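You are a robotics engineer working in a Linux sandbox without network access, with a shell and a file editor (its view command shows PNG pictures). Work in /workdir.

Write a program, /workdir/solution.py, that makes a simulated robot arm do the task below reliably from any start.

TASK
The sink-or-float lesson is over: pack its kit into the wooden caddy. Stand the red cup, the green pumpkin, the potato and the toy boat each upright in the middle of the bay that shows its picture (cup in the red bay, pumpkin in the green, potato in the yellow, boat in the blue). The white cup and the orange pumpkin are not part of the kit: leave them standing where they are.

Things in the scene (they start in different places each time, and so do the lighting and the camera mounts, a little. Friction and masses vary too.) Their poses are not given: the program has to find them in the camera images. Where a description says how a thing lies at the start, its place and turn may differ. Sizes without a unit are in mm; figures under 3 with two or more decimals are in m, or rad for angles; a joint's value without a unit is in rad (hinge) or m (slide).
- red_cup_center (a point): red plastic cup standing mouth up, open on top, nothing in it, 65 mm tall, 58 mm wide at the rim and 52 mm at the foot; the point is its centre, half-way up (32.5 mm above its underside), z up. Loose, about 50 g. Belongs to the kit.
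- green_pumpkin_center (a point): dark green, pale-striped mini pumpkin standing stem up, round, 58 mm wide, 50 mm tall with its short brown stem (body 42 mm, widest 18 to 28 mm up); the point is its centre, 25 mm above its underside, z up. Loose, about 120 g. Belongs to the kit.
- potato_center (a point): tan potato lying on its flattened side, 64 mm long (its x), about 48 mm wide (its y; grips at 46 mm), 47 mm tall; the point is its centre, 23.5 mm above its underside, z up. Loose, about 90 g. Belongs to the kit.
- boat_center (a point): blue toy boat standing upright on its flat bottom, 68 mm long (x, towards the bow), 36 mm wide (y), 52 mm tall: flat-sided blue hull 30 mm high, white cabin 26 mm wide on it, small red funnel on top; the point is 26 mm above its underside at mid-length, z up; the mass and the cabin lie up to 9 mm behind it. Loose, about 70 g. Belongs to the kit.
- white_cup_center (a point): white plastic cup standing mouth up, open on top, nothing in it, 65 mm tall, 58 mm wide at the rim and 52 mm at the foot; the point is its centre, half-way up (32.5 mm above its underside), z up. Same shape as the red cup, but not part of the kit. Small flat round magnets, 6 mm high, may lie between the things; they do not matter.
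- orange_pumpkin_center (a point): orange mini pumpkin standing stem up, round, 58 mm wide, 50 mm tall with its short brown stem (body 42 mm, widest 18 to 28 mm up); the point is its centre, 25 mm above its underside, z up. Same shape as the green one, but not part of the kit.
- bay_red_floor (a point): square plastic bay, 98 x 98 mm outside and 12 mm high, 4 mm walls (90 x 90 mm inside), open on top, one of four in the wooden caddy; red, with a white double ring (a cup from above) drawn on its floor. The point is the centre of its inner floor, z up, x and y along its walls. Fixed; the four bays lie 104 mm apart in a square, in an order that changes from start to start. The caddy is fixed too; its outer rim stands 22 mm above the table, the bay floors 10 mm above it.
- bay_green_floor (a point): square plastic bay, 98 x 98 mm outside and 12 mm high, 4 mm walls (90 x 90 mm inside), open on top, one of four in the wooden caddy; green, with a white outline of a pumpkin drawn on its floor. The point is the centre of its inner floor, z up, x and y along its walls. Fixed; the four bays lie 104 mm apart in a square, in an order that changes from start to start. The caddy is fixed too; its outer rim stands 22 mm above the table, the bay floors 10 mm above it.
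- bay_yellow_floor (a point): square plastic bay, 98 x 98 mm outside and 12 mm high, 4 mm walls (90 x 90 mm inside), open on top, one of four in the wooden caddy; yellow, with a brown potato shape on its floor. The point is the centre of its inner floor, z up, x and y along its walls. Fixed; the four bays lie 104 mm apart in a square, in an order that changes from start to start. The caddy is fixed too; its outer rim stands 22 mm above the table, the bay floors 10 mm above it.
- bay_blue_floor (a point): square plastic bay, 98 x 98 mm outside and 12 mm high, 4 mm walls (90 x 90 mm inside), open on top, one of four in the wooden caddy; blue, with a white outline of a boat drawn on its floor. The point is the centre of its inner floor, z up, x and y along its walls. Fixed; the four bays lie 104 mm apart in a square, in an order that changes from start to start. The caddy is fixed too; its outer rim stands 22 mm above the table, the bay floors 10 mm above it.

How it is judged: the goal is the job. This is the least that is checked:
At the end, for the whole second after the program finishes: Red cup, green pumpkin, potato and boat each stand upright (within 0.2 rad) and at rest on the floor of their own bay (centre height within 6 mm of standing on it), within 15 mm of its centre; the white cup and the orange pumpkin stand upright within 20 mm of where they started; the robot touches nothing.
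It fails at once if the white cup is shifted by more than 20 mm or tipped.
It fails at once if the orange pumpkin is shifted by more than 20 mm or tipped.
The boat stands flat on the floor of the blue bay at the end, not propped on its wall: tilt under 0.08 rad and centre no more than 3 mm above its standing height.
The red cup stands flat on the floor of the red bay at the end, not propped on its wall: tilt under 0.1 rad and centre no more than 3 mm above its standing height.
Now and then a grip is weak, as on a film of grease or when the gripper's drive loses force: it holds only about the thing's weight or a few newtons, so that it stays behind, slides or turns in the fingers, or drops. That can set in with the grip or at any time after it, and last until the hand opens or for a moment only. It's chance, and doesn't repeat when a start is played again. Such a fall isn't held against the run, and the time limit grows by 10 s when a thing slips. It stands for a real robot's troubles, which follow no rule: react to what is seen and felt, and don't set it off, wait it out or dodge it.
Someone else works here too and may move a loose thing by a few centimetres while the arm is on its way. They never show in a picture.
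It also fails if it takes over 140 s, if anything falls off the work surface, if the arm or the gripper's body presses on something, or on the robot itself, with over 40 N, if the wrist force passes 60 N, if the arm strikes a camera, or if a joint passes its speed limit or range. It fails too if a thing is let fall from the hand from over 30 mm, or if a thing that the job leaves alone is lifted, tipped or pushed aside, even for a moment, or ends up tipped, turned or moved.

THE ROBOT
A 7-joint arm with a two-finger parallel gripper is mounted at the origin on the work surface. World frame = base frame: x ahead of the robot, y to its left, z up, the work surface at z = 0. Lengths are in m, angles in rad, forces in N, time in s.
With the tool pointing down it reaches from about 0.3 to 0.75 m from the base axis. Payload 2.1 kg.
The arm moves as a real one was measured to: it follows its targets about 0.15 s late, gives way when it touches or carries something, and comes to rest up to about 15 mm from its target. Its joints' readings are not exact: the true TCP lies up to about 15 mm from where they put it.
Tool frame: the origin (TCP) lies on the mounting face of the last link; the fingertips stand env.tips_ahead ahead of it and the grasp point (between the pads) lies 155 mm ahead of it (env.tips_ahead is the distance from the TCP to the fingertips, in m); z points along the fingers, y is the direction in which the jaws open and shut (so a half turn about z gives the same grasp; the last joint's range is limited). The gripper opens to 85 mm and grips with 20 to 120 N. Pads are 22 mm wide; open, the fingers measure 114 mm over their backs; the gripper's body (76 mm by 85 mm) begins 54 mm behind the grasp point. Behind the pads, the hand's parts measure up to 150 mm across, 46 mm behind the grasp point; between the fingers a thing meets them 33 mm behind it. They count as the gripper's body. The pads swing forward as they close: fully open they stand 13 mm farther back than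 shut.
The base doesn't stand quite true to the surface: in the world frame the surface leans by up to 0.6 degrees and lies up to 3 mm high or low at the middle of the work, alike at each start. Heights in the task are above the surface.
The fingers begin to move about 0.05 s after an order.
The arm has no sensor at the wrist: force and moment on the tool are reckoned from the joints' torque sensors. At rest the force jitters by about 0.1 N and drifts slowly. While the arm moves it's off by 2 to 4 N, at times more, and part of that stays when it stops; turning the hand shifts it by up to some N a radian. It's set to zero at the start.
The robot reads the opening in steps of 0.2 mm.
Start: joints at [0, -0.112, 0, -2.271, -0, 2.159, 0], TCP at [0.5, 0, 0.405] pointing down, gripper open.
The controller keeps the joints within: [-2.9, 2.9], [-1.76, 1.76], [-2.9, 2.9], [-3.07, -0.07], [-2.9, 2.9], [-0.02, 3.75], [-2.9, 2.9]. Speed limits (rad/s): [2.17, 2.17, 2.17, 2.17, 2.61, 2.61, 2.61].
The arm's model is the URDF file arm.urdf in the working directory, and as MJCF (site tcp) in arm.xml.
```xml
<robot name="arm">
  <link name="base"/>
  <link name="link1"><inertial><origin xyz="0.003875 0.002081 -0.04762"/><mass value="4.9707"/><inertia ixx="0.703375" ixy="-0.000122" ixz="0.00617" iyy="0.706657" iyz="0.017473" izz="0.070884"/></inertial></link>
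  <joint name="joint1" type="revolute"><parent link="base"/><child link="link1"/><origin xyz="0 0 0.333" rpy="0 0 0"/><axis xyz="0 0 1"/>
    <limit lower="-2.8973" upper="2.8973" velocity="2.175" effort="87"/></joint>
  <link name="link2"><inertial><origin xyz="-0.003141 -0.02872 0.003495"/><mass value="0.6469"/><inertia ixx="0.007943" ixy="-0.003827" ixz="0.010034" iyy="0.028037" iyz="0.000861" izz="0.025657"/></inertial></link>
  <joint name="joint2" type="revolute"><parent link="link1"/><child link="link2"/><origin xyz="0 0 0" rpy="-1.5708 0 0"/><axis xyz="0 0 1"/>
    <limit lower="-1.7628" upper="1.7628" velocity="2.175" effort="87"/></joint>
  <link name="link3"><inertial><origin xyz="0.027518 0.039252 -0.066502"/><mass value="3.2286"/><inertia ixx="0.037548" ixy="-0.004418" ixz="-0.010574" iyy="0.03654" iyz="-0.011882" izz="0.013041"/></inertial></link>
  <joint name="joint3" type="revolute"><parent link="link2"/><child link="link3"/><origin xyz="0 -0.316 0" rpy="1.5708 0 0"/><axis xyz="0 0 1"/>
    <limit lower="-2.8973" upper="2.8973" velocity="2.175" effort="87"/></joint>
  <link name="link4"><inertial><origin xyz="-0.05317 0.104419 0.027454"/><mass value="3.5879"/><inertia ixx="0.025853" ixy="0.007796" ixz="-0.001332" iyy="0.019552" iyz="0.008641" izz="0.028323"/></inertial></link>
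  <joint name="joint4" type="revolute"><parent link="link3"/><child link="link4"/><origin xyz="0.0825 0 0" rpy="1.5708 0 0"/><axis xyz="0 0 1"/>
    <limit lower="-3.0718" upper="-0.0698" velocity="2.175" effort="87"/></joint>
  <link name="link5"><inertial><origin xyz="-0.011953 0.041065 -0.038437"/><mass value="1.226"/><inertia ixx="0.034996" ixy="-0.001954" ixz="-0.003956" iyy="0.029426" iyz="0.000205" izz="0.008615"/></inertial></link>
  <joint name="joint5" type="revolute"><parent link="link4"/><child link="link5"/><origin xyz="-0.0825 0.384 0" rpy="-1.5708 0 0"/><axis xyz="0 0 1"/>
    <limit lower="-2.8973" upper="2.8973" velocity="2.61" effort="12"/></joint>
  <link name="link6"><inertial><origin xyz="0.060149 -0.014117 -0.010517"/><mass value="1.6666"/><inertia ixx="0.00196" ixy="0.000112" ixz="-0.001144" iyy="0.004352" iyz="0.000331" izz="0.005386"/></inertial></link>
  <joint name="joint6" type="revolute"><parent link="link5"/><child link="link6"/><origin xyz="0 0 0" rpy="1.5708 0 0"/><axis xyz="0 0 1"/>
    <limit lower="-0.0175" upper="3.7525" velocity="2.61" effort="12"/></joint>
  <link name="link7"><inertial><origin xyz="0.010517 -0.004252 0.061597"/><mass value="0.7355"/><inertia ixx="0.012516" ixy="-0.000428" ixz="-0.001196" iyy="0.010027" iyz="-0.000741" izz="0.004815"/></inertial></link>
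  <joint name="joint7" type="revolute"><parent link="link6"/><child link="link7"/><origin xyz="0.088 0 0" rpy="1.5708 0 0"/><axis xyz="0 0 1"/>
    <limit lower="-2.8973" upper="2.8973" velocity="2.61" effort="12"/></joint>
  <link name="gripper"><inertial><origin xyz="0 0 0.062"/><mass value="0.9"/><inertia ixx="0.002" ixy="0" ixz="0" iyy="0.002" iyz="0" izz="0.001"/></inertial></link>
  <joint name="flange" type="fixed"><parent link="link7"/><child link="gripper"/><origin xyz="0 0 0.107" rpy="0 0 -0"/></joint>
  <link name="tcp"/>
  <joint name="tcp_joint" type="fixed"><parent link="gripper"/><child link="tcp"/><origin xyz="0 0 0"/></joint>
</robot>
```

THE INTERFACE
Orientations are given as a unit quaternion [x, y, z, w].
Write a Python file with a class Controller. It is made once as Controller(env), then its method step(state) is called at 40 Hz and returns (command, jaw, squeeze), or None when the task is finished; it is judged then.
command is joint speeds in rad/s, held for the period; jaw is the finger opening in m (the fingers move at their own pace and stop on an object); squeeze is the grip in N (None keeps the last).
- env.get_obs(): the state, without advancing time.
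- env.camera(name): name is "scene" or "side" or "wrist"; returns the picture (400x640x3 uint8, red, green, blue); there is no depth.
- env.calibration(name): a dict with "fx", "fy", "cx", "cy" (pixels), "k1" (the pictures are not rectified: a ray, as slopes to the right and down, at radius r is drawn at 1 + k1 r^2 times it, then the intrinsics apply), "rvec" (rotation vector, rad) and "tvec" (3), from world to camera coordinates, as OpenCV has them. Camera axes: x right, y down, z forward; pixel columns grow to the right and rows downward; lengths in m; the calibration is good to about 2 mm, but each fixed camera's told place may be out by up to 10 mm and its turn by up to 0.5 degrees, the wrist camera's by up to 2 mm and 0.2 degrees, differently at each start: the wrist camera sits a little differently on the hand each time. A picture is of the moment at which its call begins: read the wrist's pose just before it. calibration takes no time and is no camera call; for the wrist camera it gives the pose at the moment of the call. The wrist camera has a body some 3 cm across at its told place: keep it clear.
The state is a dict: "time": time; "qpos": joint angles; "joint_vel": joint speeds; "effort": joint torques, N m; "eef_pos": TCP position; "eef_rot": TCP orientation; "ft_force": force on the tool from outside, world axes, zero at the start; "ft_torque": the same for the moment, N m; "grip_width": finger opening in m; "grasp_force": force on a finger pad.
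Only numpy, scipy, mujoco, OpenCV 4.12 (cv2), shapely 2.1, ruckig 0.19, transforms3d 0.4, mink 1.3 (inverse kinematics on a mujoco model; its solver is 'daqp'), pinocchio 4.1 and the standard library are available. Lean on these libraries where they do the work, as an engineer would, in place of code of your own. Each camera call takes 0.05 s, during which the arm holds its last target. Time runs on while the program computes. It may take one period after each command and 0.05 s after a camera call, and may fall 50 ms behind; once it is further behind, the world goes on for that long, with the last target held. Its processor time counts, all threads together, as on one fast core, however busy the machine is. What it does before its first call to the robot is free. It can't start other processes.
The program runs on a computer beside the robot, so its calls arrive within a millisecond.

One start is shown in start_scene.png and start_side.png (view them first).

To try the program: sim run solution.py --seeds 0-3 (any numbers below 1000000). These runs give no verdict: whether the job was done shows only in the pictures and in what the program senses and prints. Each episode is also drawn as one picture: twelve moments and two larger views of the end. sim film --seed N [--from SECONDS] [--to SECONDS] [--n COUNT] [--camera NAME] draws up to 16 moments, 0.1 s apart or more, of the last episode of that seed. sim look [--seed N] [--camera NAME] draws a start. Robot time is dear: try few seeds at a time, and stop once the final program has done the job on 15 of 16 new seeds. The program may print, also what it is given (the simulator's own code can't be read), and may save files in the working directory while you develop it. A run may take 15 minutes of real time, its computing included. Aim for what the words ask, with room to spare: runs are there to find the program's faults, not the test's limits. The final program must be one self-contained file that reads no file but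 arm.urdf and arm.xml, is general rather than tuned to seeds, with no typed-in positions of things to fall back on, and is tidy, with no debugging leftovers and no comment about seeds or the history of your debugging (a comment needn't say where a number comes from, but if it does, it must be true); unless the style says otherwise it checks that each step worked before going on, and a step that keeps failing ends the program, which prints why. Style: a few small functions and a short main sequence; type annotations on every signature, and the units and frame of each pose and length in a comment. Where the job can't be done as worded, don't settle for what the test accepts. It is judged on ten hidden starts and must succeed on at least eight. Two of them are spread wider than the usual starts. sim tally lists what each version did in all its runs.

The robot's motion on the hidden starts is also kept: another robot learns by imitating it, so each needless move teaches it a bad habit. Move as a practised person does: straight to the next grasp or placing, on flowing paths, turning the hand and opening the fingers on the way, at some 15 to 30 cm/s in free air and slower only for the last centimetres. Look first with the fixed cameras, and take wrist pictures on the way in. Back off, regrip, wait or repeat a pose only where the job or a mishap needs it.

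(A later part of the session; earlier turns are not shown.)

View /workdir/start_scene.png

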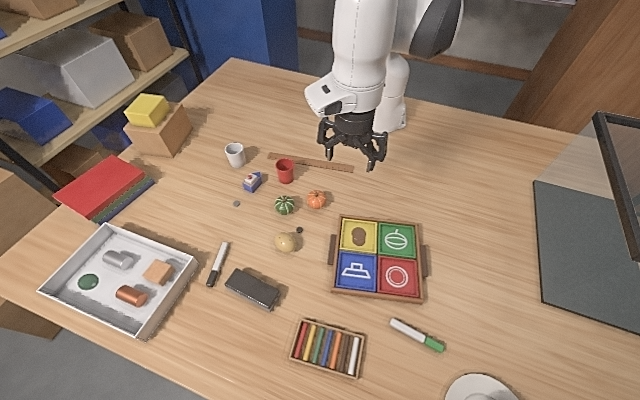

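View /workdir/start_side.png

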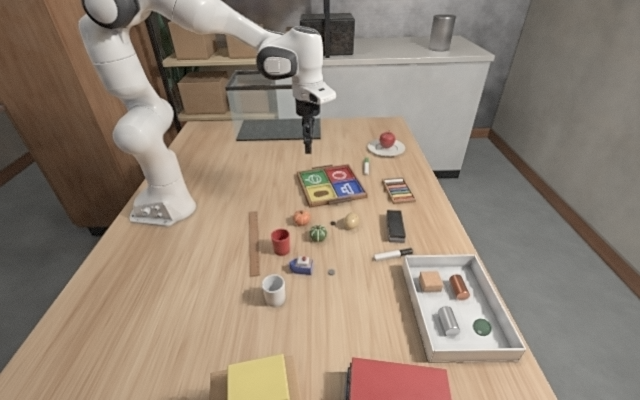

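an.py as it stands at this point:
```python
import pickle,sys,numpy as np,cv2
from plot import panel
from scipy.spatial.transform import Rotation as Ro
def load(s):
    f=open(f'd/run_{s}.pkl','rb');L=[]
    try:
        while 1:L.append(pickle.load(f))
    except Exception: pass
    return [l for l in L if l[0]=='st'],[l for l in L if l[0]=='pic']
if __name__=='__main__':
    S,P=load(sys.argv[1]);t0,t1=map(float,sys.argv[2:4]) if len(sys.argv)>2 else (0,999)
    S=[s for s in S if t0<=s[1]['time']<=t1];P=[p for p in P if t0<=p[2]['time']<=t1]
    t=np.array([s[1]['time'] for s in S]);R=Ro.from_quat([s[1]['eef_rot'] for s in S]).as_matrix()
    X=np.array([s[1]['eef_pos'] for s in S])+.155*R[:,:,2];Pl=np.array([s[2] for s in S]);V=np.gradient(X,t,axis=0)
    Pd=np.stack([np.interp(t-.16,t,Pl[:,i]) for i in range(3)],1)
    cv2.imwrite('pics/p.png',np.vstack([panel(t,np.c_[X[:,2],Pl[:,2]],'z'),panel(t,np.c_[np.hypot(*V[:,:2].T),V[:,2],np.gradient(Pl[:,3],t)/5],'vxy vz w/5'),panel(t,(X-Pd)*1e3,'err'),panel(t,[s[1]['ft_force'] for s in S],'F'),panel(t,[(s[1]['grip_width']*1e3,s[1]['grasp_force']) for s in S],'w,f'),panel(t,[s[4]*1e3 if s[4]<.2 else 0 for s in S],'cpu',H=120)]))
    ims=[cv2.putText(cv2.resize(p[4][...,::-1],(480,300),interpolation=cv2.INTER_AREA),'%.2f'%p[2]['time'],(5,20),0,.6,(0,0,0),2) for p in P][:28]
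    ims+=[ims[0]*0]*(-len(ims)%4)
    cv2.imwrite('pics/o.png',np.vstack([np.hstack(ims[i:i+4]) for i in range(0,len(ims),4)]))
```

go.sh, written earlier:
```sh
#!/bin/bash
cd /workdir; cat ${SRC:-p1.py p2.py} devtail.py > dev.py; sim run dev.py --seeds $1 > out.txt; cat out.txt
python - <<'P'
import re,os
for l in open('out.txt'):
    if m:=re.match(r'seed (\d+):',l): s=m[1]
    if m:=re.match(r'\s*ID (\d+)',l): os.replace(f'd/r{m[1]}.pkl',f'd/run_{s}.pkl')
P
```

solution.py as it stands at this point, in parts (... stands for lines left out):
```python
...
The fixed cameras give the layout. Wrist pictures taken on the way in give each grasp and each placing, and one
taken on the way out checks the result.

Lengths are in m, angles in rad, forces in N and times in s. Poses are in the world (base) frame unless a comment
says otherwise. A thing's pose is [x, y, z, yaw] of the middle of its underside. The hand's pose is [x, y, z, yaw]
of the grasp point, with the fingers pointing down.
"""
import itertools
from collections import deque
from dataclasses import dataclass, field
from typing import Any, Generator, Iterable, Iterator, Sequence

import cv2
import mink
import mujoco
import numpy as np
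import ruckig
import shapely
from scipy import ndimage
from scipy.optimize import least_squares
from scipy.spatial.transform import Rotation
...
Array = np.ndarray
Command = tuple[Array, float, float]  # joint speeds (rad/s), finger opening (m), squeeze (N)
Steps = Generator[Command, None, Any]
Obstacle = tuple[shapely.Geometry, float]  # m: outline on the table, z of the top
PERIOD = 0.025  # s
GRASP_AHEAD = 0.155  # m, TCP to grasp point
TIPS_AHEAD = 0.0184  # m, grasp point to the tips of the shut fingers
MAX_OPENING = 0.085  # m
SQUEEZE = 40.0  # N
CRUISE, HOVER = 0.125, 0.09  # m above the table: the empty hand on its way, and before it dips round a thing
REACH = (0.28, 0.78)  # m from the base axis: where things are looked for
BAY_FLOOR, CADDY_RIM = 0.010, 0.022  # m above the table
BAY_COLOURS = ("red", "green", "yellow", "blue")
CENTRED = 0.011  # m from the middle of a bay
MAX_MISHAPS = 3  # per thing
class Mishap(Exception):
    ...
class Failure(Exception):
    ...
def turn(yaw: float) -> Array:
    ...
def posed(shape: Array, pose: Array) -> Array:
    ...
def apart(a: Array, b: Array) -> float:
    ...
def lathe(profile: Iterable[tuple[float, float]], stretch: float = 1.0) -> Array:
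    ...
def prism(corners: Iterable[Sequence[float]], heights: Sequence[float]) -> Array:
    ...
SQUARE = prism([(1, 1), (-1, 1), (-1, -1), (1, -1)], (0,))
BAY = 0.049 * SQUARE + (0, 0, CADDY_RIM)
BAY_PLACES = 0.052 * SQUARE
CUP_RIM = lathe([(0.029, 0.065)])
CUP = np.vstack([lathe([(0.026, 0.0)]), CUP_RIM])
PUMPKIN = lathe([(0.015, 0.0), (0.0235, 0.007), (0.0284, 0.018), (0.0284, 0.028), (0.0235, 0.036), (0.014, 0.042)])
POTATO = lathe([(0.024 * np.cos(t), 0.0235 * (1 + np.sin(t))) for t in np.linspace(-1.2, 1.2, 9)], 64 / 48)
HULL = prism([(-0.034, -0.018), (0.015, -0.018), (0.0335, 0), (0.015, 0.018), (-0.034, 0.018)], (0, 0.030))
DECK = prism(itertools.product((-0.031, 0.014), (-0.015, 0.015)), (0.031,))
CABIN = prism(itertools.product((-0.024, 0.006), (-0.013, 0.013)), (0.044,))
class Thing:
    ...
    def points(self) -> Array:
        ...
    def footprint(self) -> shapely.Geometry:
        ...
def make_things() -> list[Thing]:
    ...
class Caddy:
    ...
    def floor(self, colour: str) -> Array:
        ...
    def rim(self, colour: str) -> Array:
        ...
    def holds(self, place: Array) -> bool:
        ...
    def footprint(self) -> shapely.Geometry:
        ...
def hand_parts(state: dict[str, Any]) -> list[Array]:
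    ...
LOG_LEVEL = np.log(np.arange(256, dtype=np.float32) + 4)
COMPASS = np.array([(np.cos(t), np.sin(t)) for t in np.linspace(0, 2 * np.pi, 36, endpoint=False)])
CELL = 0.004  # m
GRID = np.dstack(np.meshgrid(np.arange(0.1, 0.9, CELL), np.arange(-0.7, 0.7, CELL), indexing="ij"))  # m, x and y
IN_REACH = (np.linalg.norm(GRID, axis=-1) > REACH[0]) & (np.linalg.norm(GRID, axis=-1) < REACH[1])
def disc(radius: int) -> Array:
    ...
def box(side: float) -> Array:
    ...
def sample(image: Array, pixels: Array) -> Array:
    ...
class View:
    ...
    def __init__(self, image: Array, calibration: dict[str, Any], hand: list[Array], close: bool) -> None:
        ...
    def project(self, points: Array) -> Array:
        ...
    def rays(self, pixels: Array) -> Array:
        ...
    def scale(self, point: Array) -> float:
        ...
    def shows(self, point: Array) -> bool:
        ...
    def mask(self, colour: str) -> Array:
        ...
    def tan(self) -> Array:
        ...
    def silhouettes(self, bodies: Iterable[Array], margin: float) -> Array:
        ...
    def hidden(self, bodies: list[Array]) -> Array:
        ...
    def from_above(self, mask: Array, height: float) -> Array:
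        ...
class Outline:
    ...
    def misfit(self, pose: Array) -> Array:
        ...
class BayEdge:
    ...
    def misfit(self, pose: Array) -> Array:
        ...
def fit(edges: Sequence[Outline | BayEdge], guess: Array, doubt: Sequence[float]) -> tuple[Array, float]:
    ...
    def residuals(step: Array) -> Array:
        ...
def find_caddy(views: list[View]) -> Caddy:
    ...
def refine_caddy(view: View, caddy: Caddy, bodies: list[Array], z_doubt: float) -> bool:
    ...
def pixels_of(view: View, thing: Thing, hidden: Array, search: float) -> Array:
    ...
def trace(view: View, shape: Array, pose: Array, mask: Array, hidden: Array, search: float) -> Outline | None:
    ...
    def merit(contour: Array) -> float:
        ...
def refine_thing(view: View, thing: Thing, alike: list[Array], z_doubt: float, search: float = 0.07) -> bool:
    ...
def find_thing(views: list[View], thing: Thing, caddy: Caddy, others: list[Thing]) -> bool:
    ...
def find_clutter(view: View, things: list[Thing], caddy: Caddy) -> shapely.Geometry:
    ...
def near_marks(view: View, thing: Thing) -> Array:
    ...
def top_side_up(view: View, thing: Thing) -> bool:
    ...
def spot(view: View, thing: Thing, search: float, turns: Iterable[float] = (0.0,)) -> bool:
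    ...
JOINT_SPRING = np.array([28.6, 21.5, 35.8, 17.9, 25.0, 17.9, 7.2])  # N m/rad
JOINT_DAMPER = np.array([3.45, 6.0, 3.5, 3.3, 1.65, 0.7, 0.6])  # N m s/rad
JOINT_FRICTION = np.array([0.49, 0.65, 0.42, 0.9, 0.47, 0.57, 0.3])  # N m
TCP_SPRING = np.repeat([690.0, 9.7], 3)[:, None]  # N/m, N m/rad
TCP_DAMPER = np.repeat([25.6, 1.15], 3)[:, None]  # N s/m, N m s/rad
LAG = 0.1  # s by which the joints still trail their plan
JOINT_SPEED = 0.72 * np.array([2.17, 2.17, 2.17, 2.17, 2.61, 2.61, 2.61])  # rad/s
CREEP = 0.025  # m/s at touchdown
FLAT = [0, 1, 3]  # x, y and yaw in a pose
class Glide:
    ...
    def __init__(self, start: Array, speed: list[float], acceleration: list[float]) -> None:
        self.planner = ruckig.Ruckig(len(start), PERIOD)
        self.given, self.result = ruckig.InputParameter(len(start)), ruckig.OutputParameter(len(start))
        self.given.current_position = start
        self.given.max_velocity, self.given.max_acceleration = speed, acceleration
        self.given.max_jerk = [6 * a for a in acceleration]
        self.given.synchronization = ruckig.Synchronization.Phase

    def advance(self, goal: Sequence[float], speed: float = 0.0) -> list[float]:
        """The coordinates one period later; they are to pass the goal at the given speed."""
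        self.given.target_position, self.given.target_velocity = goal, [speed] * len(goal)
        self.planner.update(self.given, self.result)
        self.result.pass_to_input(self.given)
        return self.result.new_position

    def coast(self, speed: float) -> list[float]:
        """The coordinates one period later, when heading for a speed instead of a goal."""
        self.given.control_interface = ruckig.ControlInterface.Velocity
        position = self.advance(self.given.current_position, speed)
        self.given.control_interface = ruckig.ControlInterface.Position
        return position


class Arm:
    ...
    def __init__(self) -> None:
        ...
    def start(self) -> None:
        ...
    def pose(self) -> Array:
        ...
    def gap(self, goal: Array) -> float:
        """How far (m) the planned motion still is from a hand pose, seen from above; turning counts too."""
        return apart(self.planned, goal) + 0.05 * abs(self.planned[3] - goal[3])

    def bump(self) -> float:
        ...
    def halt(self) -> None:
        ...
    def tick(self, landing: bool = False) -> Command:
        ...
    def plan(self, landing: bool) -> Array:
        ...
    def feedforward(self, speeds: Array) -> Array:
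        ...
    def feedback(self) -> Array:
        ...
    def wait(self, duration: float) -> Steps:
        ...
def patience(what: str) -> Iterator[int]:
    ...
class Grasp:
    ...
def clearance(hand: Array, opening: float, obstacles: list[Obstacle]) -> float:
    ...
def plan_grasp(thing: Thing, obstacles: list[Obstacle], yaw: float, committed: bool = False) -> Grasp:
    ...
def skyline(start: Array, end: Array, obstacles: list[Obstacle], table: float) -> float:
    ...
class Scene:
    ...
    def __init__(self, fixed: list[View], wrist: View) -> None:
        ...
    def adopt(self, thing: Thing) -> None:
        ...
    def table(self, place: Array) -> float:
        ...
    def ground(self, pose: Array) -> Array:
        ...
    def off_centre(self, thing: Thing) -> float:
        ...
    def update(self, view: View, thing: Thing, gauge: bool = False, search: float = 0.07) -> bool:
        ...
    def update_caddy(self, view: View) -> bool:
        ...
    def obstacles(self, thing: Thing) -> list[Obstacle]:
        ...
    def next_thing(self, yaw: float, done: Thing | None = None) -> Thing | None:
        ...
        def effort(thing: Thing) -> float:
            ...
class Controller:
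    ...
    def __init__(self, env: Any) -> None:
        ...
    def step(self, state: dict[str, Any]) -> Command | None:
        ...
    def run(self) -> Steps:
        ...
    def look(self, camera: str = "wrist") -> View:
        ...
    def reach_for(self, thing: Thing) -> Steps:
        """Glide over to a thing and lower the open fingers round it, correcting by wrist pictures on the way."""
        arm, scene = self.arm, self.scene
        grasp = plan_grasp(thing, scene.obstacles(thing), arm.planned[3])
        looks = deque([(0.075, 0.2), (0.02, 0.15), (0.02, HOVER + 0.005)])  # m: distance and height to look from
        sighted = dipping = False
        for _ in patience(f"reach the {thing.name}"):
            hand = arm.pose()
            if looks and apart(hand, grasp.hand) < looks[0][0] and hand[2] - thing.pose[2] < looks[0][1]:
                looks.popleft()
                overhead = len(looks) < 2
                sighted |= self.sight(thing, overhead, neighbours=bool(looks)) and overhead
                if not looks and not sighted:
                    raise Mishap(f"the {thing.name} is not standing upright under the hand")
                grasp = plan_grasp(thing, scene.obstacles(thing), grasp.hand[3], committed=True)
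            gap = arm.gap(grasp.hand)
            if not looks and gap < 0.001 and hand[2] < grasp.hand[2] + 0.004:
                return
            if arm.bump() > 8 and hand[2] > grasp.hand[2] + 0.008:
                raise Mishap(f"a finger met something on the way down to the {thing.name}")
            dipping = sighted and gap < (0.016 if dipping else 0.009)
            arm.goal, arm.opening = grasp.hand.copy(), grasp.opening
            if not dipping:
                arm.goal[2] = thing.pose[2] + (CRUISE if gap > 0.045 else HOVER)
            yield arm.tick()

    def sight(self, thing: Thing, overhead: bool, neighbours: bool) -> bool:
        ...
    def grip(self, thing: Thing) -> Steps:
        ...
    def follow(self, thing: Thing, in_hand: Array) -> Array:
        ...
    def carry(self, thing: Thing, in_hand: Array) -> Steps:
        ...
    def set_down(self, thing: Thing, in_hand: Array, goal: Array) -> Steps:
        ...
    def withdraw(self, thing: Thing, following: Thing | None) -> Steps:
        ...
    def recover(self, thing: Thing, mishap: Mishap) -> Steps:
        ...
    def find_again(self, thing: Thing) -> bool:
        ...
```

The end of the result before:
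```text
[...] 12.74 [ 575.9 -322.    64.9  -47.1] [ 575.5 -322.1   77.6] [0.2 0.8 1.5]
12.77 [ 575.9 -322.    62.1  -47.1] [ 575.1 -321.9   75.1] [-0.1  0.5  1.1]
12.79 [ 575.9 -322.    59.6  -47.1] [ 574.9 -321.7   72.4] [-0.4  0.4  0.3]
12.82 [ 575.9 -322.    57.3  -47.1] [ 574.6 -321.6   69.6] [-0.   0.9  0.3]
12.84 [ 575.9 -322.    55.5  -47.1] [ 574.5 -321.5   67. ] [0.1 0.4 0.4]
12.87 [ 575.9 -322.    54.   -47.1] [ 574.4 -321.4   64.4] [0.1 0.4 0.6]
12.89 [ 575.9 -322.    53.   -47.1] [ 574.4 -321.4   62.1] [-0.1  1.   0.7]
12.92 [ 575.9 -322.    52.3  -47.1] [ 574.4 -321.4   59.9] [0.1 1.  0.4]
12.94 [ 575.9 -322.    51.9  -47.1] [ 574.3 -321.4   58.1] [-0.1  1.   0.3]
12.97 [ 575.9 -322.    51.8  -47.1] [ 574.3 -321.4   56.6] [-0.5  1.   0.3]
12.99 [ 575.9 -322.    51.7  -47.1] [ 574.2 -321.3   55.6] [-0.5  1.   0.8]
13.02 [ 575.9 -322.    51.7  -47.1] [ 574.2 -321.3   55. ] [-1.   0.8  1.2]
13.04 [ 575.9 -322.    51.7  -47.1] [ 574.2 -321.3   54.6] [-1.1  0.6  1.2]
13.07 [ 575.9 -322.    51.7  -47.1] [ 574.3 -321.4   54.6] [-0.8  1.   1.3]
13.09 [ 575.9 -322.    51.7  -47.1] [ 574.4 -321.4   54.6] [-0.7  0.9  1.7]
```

```bash
cd /workdir; python - <<'E'
s=open('solution.py').read()
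s=s.replace('''    def coast(self''','''    def preview(self, goal: Array) -> Array:
        """The coordinates now and over the next moments, if heading for a goal."""
        way = ruckig.Trajectory(len(goal))
        self.given.target_position = goal
        self.planner.calculate(self.given, way)
        return np.array([way.at_time(t)[0] for t in (0.0, 0.1, 0.2, 0.3)])

    def coast(self''')
s=s.replace('''        """How far (m) the planned motion still is from a hand pose, seen from above; turning counts too."""
        return apart(self.planned, goal) + 0.05 * abs(self.planned[3] - goal[3])
''','''        """How far (m) the planned motion is from a hand pose, or will overshoot it, seen from above; turns count."""
        x, y, yaw = (self.across.preview(goal[FLAT]) - goal[FLAT]).T
        return float(max(np.hypot(x, y) + 0.05 * abs(yaw)))
''')
s=s.replace("deque([(0.075, 0.2)","deque([(0.095, 0.2)")
open('solution.py','w').write(s)
E
python - <<'E'
exec(open('/workdir/solution.py').read())
def sim(prev):
    g=Glide(np.zeros(3),[.26,.26,1.15],[.8,.8,4.]);goal=np.array([.1,.3,.4]);R=[]
    for i in range(90):
        if i==50: goal=np.array([.09,.28,.4])
        if prev:p=g.preview(goal)
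        R.append(g.advance(goal))
    return np.array(R)
print(abs(sim(0)-sim(1)).max())
E
awk 'length>120{print FNR}' solution.py; timeout 1500 ./go.sh 206,103 | grep -v -e drawn -e printed -e ID; timeout 100 python an.py 206
```

View /workdir/pics/p.png

```text
0.0
seed 206: ran (26.37 s, 0.12 s of it while the program computed)
  peaks (forces smoothed over 0.04 s; joint_speed as a share of its limit): {'wrist_N': 14.68, 'joint_speed': 0.39}; upsets: ['red_cup was moved 22 mm at 6.1 s']
    5.1 boat clr 41 inhand [ -6.7 -32. ] yaw -0.79 dz -1.0 off 3.7
    10.2 potato clr 71 inhand [  0.2 -31.2] yaw 0.39 dz -0.6 off 4.2
    16.9 red cup clr 61 inhand [  0.7 -54.8] yaw -0.05 dz -0.8 off 4.9
    24.8 green pumpkin clr 27 inhand [ -0.7 -32.3] yaw -0.05 dz -3.6 off 5.9
    The kit is packed.
seed 103: ran (29.44 s, 0.19 s of it while the program computed)
  peaks (forces smoothed over 0.04 s; joint_speed as a share of its limit): {'wrist_N': 12.64, 'joint_speed': 0.7}; upsets: ['red_cup was moved 18 mm at 0.7 s']
    5.7 red cup clr 47 inhand [ -0.5 -53.6] yaw 0.00 dz 0.0 off 5.2
    12.1 green pumpkin clr 36 inhand [ -0.4 -31.9] yaw -0.27 dz -1.0 off 2.1
    17.0 boat clr 22 inhand [  5.5 -32.1] yaw 1.18 dz -0.6 off 2.4
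    At 20.9 s the potato slipped out of the fingers.
    27.8 potato clr 58 inhand [ -0.1 -32.1] yaw -0.23 dz -2.6 off 2.6
    The kit is packed.
2 run
```

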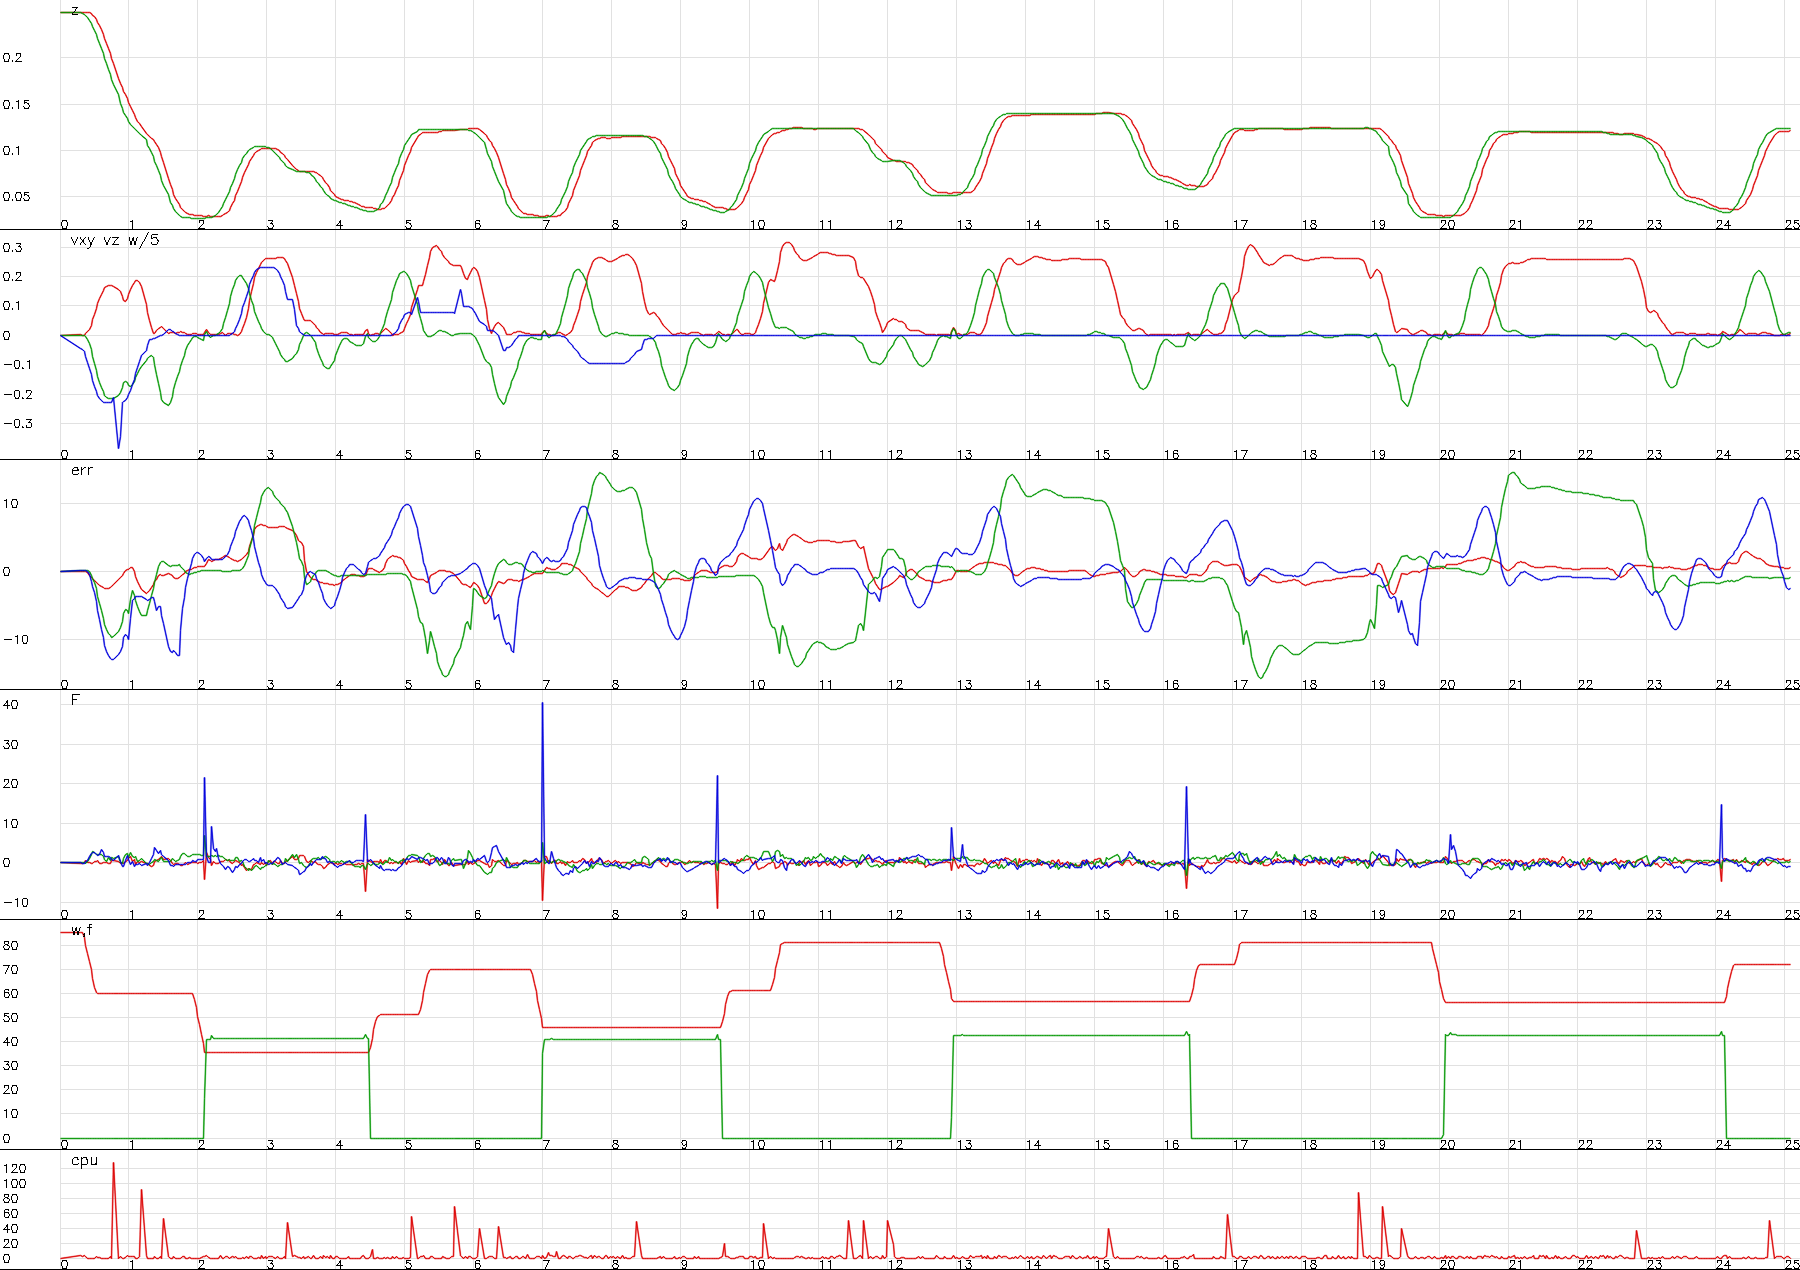

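```bash
cd /workdir; timeout 100 python an.py 103 18 30
```

View /workdir/pics/o.png

View /workdir/pics/p.png

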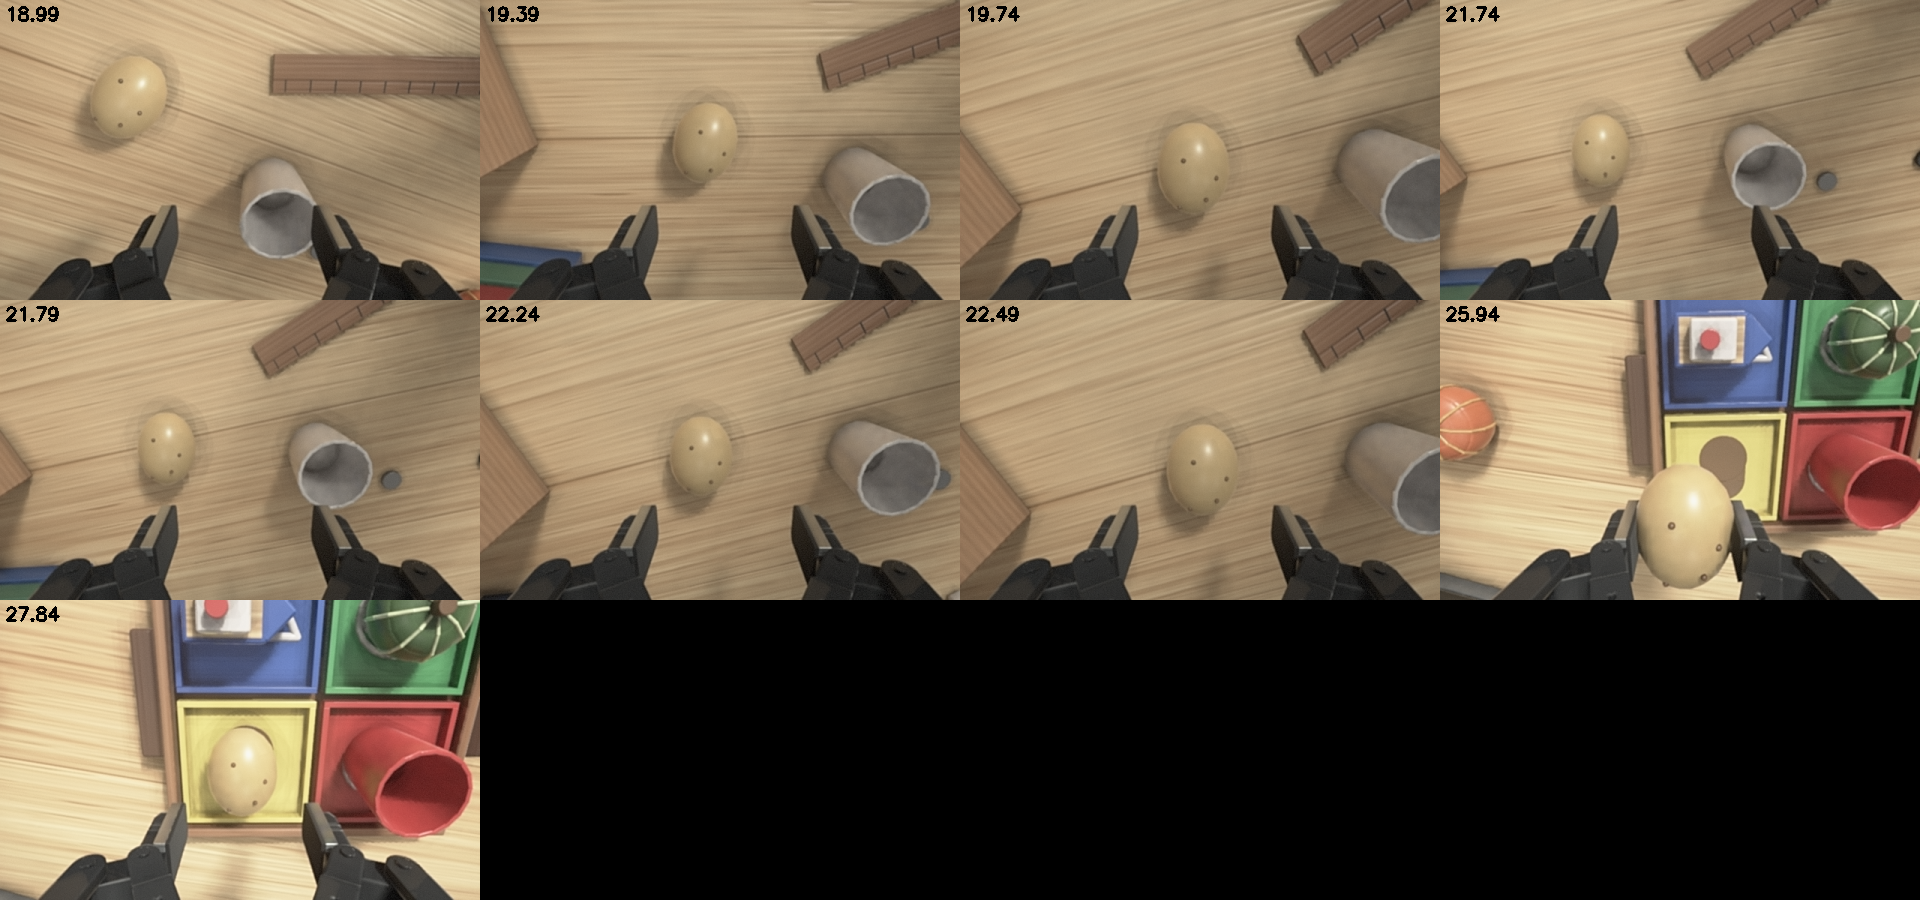

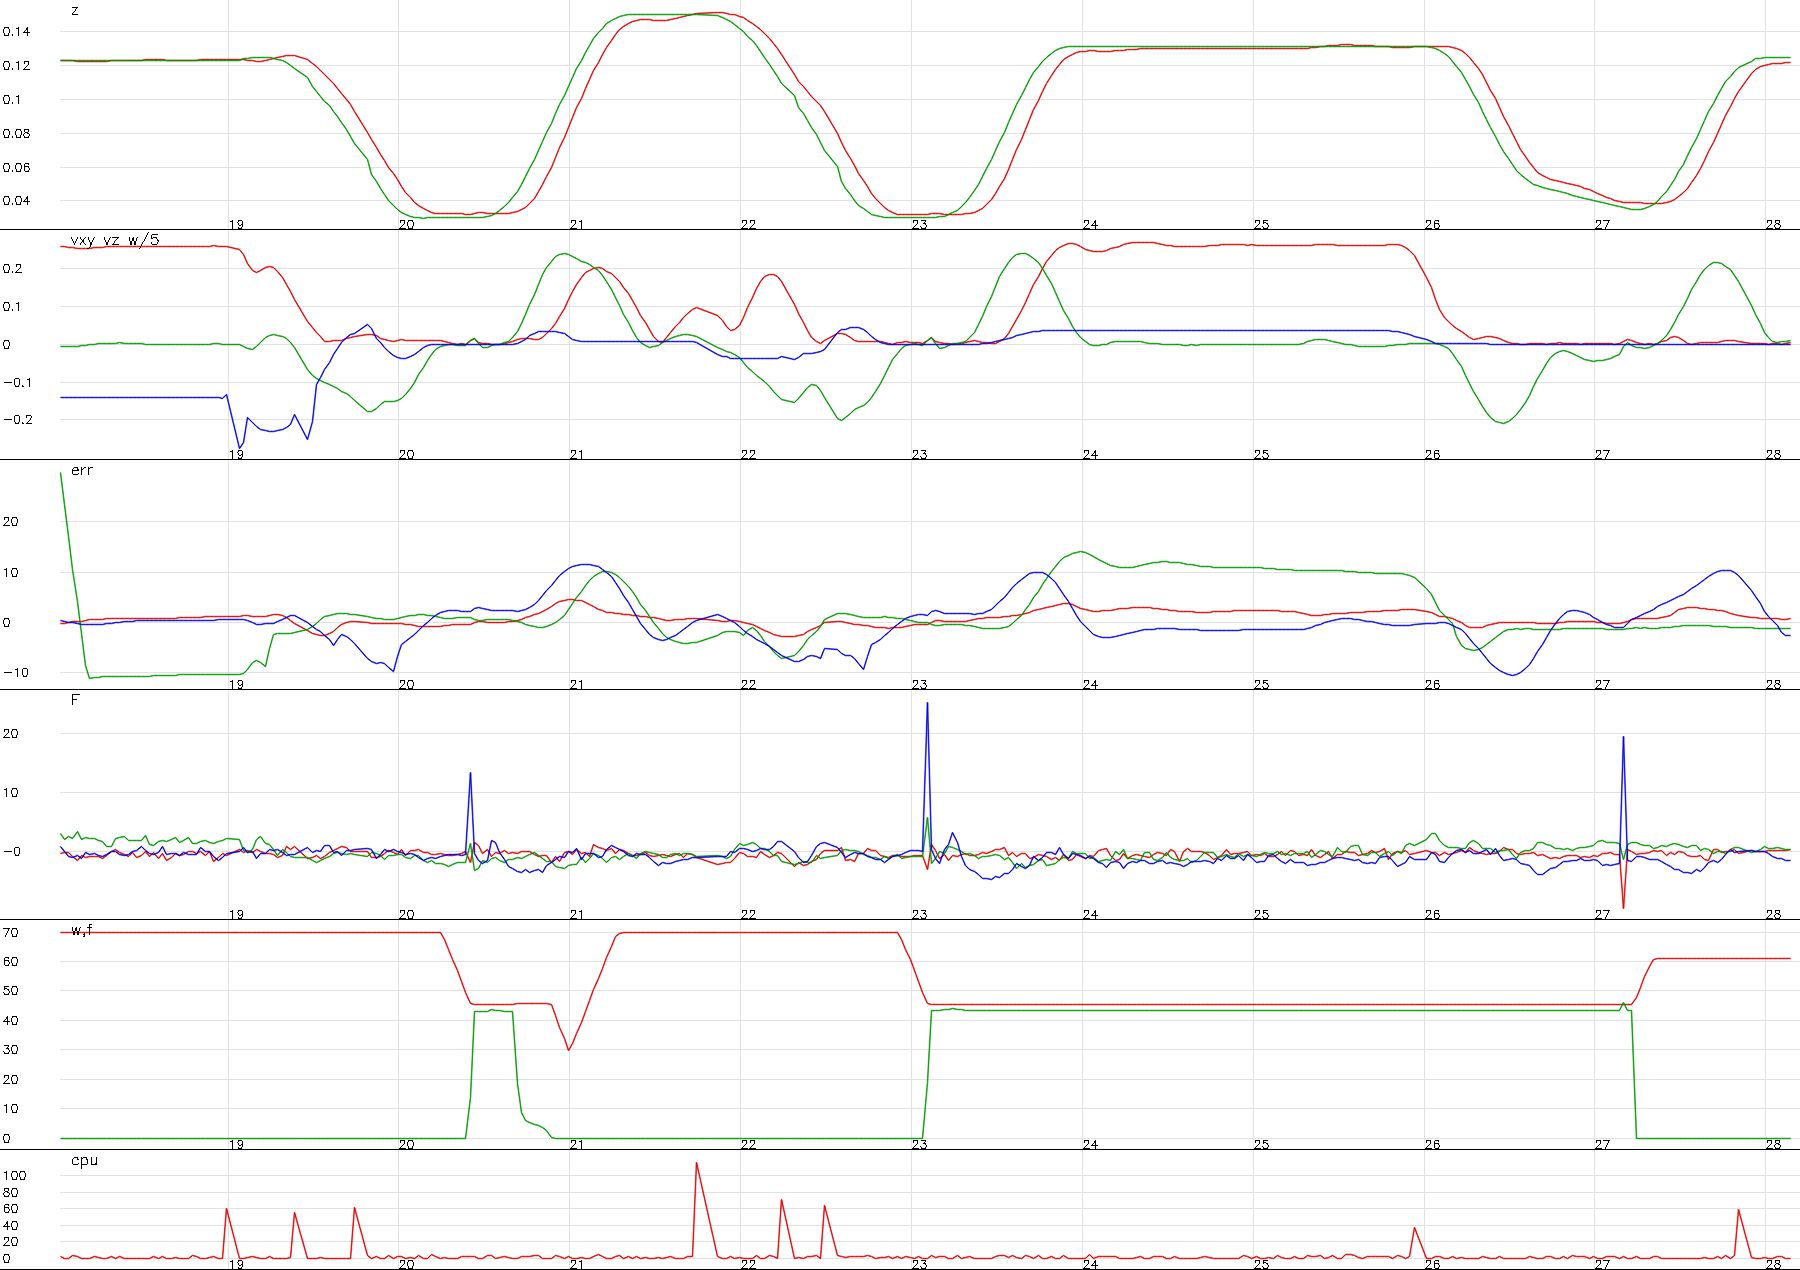

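```bash
cd /workdir; md5sum solution.py; timeout 3500 sim run solution.py --seeds 210-217 | tee f1.txt | grep -v printed:
```

```text
097424d752dee68b9bfbb17c795c41ab  solution.py
seed 210: ran (30.87 s, 0.23 s of it while the program computed)
  peaks (forces smoothed over 0.04 s; joint_speed as a share of its limit): {'wrist_N': 11.81, 'joint_speed': 0.48}; upsets: ['red_cup was moved 23 mm at 0.8 s']
    The kit is packed.
seed 211: stopped at 16.55 s: the program stopped with an error, or used up its computing time (16.55 s, 0.12 s of it while the program computed)
  peaks (forces smoothed over 0.04 s; joint_speed as a share of its limit): {'wrist_N': 8.25, 'joint_speed': 0.48}; upsets: ['red_cup was moved 22 mm at 6.8 s']
    Traceback (most recent call last):
      File "/workdir/solution.py", line 791, in step
        return next(self.steps, None)
      File "/workdir/solution.py", line 801, in run
        yield from self.reach_for(thing)
      File "/workdir/solution.py", line 836, in reach_for
        gap = arm.gap(grasp.hand)
      File "/workdir/solution.py", line 594, in gap
        x, y, yaw = (self.across.preview(goal[FLAT]) - goal[FLAT]).T
                     ~~~~~~~~~~~~~~~~~~~^^^^^^^^^^^^
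      File "/workdir/solution.py", line 551, in preview
        self.planner.calculate(self.given, way)
        ~~~~~~~~~~~~~~~~~~~~~~^^^^^^^^^^^^^^^^^
    ruckig.RuckigError: 
    [ruckig] error in step 2 in dof: 2 for t sync: 0.123078 input: 
    inp.synchronization = Synchronization.Phase
    inp.current_position = [0.3793720415965939, -0.4340959863566241, -1.948826155766126]
    inp.current_velocity = [-0.00667123285817175, 0.02391174379934718, -0.1817777972620021]
    inp.current_acceleration = [0, -0.101977811164829, 2.953867679598412]
    inp.target_position = [0.3787996680988779, -0.4328156627133874, -1.956283760768915]
    inp.target_velocity = [0, 0, 0]
    inp.target_acceleration = [0, 0, 0]
    inp.max_velocity = [0.26, 0.26, 1.15]
    inp.max_acceleration = [0.8, 0.8, 4]
    inp.max_jerk = [4.800000000000001, 4.800000000000001, 24]
    inp.max_position = [inf, inf, inf]
    inp.min_position = [-inf, -inf, -inf]
seed 212: ran (28.03 s, 0.16 s of it while the program computed)
  peaks (forces smoothed over 0.04 s; joint_speed as a share of its limit): {'wrist_N': 10.48, 'joint_speed': 0.62}
    The kit is packed.
seed 213: ran (29.98 s, 0.23 s of it while the program computed)
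  peaks (forces smoothed over 0.04 s; joint_speed as a share of its limit): {'wrist_N': 8.66, 'joint_speed': 0.65}
    The kit is packed.
seed 214: stopped at 14.32 s: the program stopped with an error, or used up its computing time (14.32 s, 0.17 s of it while the program computed)
  peaks (forces smoothed over 0.04 s; joint_speed as a share of its limit): {'wrist_N': 9.55, 'joint_speed': 0.55}; upsets: ['red_cup was moved 24 mm at 0.8 s']
    Traceback (most recent call last):
      File "/workdir/solution.py", line 791, in step
        return next(self.steps, None)
      File "/workdir/solution.py", line 801, in run
        yield from self.reach_for(thing)
      File "/workdir/solution.py", line 836, in reach_for
        gap = arm.gap(grasp.hand)
      File "/workdir/solution.py", line 594, in gap
        x, y, yaw = (self.across.preview(goal[FLAT]) - goal[FLAT]).T
                     ~~~~~~~~~~~~~~~~~~~^^^^^^^^^^^^
      File "/workdir/solution.py", line 551, in preview
        self.planner.calculate(self.given, way)
        ~~~~~~~~~~~~~~~~~~~~~~^^^^^^^^^^^^^^^^^
    ruckig.RuckigError: 
    [ruckig] error in step 2 in dof: 2 for t sync: 0.000000 input: 
    inp.synchronization = Synchronization.Phase
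    inp.current_position = [0.4623214167910517, -0.3627412794292861, -0.85738461581741]
    inp.current_velocity = [-1.734723475976807e-18, 1.734723475976807e-18, 1.201062516247888e-16]
    inp.current_acceleration = [0, 0, -2.220446049250313e-16]
    inp.target_position = [0.4623214167910517, -0.3627412794292861, -0.8573846158174101]
    inp.target_velocity = [0, 0, 0]
    inp.target_acceleration = [0, 0, 0]
    inp.max_velocity = [0.26, 0.26, 1.15]
    inp.max_acceleration = [0.8, 0.8, 4]
    inp.max_jerk = [4.800000000000001, 4.800000000000001, 24]
    inp.max_position = [inf, inf, inf]
    inp.min_position = [-inf, -inf, -inf]
seed 215: ran (25.84 s, 0.17 s of it while the program computed)
  peaks (forces smoothed over 0.04 s; joint_speed as a share of its limit): {'wrist_N': 11.92, 'joint_speed': 0.61}; upsets: ['red_cup was moved 25 mm at 0.9 s']
    The kit is packed.
seed 216: ran (25.62 s, 0.38 s of it while the program computed)
  peaks (forces smoothed over 0.04 s; joint_speed as a share of its limit): {'wrist_N': 12.57, 'joint_speed': 0.54}; upsets: ['red_cup was moved 17 mm at 1.4 s']
    The kit is packed.
seed 217: ran (32.46 s, 0.41 s of it while the program computed)
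  peaks (forces smoothed over 0.04 s; joint_speed as a share of its limit): {'wrist_N': 9.02, 'joint_speed': 0.6}
    The kit is packed.
seed 210 drawn, picture: /workdir/pics/film_127_210.png
seed 211 drawn, picture: /workdir/pics/film_127_211.png
seed 212 drawn, picture: /workdir/pics/film_127_212.png
seed 213 drawn, picture: /workdir/pics/film_127_213.png
seed 214 drawn, picture: /workdir/pics/film_127_214.png
seed 215 drawn, picture: /workdir/pics/film_127_215.png
seed 216 drawn, picture: /workdir/pics/film_127_216.png
seed 217 drawn, picture: /workdir/pics/film_127_217.png
8 run
```

```bash
cd /workdir; python - <<'E'
s=open('solution.py').read()
a=s.index("        self.given.synchronization = ruckig.Synchronization.Phase\n");b=s.index("    def coast(")
s=s[:a]+'''        self.advance(start)

    def advance(self, goal: Sequence[float], speed: float = 0.0) -> list[float]:
        """The coordinates one period later; they are to pass the goal at the given speed."""
        self.given.target_position, self.given.target_velocity = goal, [speed] * len(goal)
        for synchronization in (ruckig.Synchronization.Phase, ruckig.Synchronization.No):
            self.given.synchronization = synchronization
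            with contextlib.suppress(ruckig.RuckigError):  # rounding can defeat the solver
                self.planner.update(self.given, self.result)
                break
        self.result.pass_to_input(self.given)
        return self.result.new_position

    def preview(self) -> Array:
        """The coordinates now and over the next moments."""
        return np.array([self.result.trajectory.at_time(self.result.time + t)[0] for t in (0.0, 0.1, 0.2, 0.3)])

'''+s[b:]
s=s.replace("self.across.preview(goal[FLAT])","self.across.preview()").replace("import itertools\n","import contextlib\nimport itertools\n")
open('solution.py','w').write(s)
E
cat > t16.py <<'E'
import collections
C=collections.Counter()
src=open('solution.py').read().replace("                break\n        self.result.pass","                C[str(synchronization)]+=1;break\n        else: C['both']+=1\n        self.result.pass")
exec(src)
r=np.random.default_rng(0);worst=0;far=0
for k in range(4000):
    g=Glide(r.normal(size=3)*.3,[.26,.26,1.15],[.8,.8,4.]);u=Glide(np.array([.1]),[.22],[.8]);goal=np.array(g.given.current_position);z=.1;last=goal.copy();lz=.1
    for i in range(300):
        if i<170:
            if r.random()<.04: goal=goal+r.normal(size=3)*10.**r.choice([-1,-2,-3,-4,-15])*[1,1,3]
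            if k%2: goal=goal+r.normal(size=3)*1e-15
            if r.random()<.3: z=z+r.normal()*10.**r.choice([-2,-3,-15])
        p=np.array(g.advance(goal));w=u.advance([z],-.025*(k%3==0 and 100<i<130))[0];pv=g.preview()
        worst=max(worst,abs(p-last)[:2].max(),abs(w-lz),abs(pv[0]-p).max());last=p;lz=w
    far=max(far,abs(p-goal).max(),abs(w-z))
print(C,worst,far)
E
timeout 900 python t16.py
```

```text
Counter({'Synchronization.Phase': 2407980, 'Synchronization.No': 20}) 0.006500000000000172 0.009028328235848537
```

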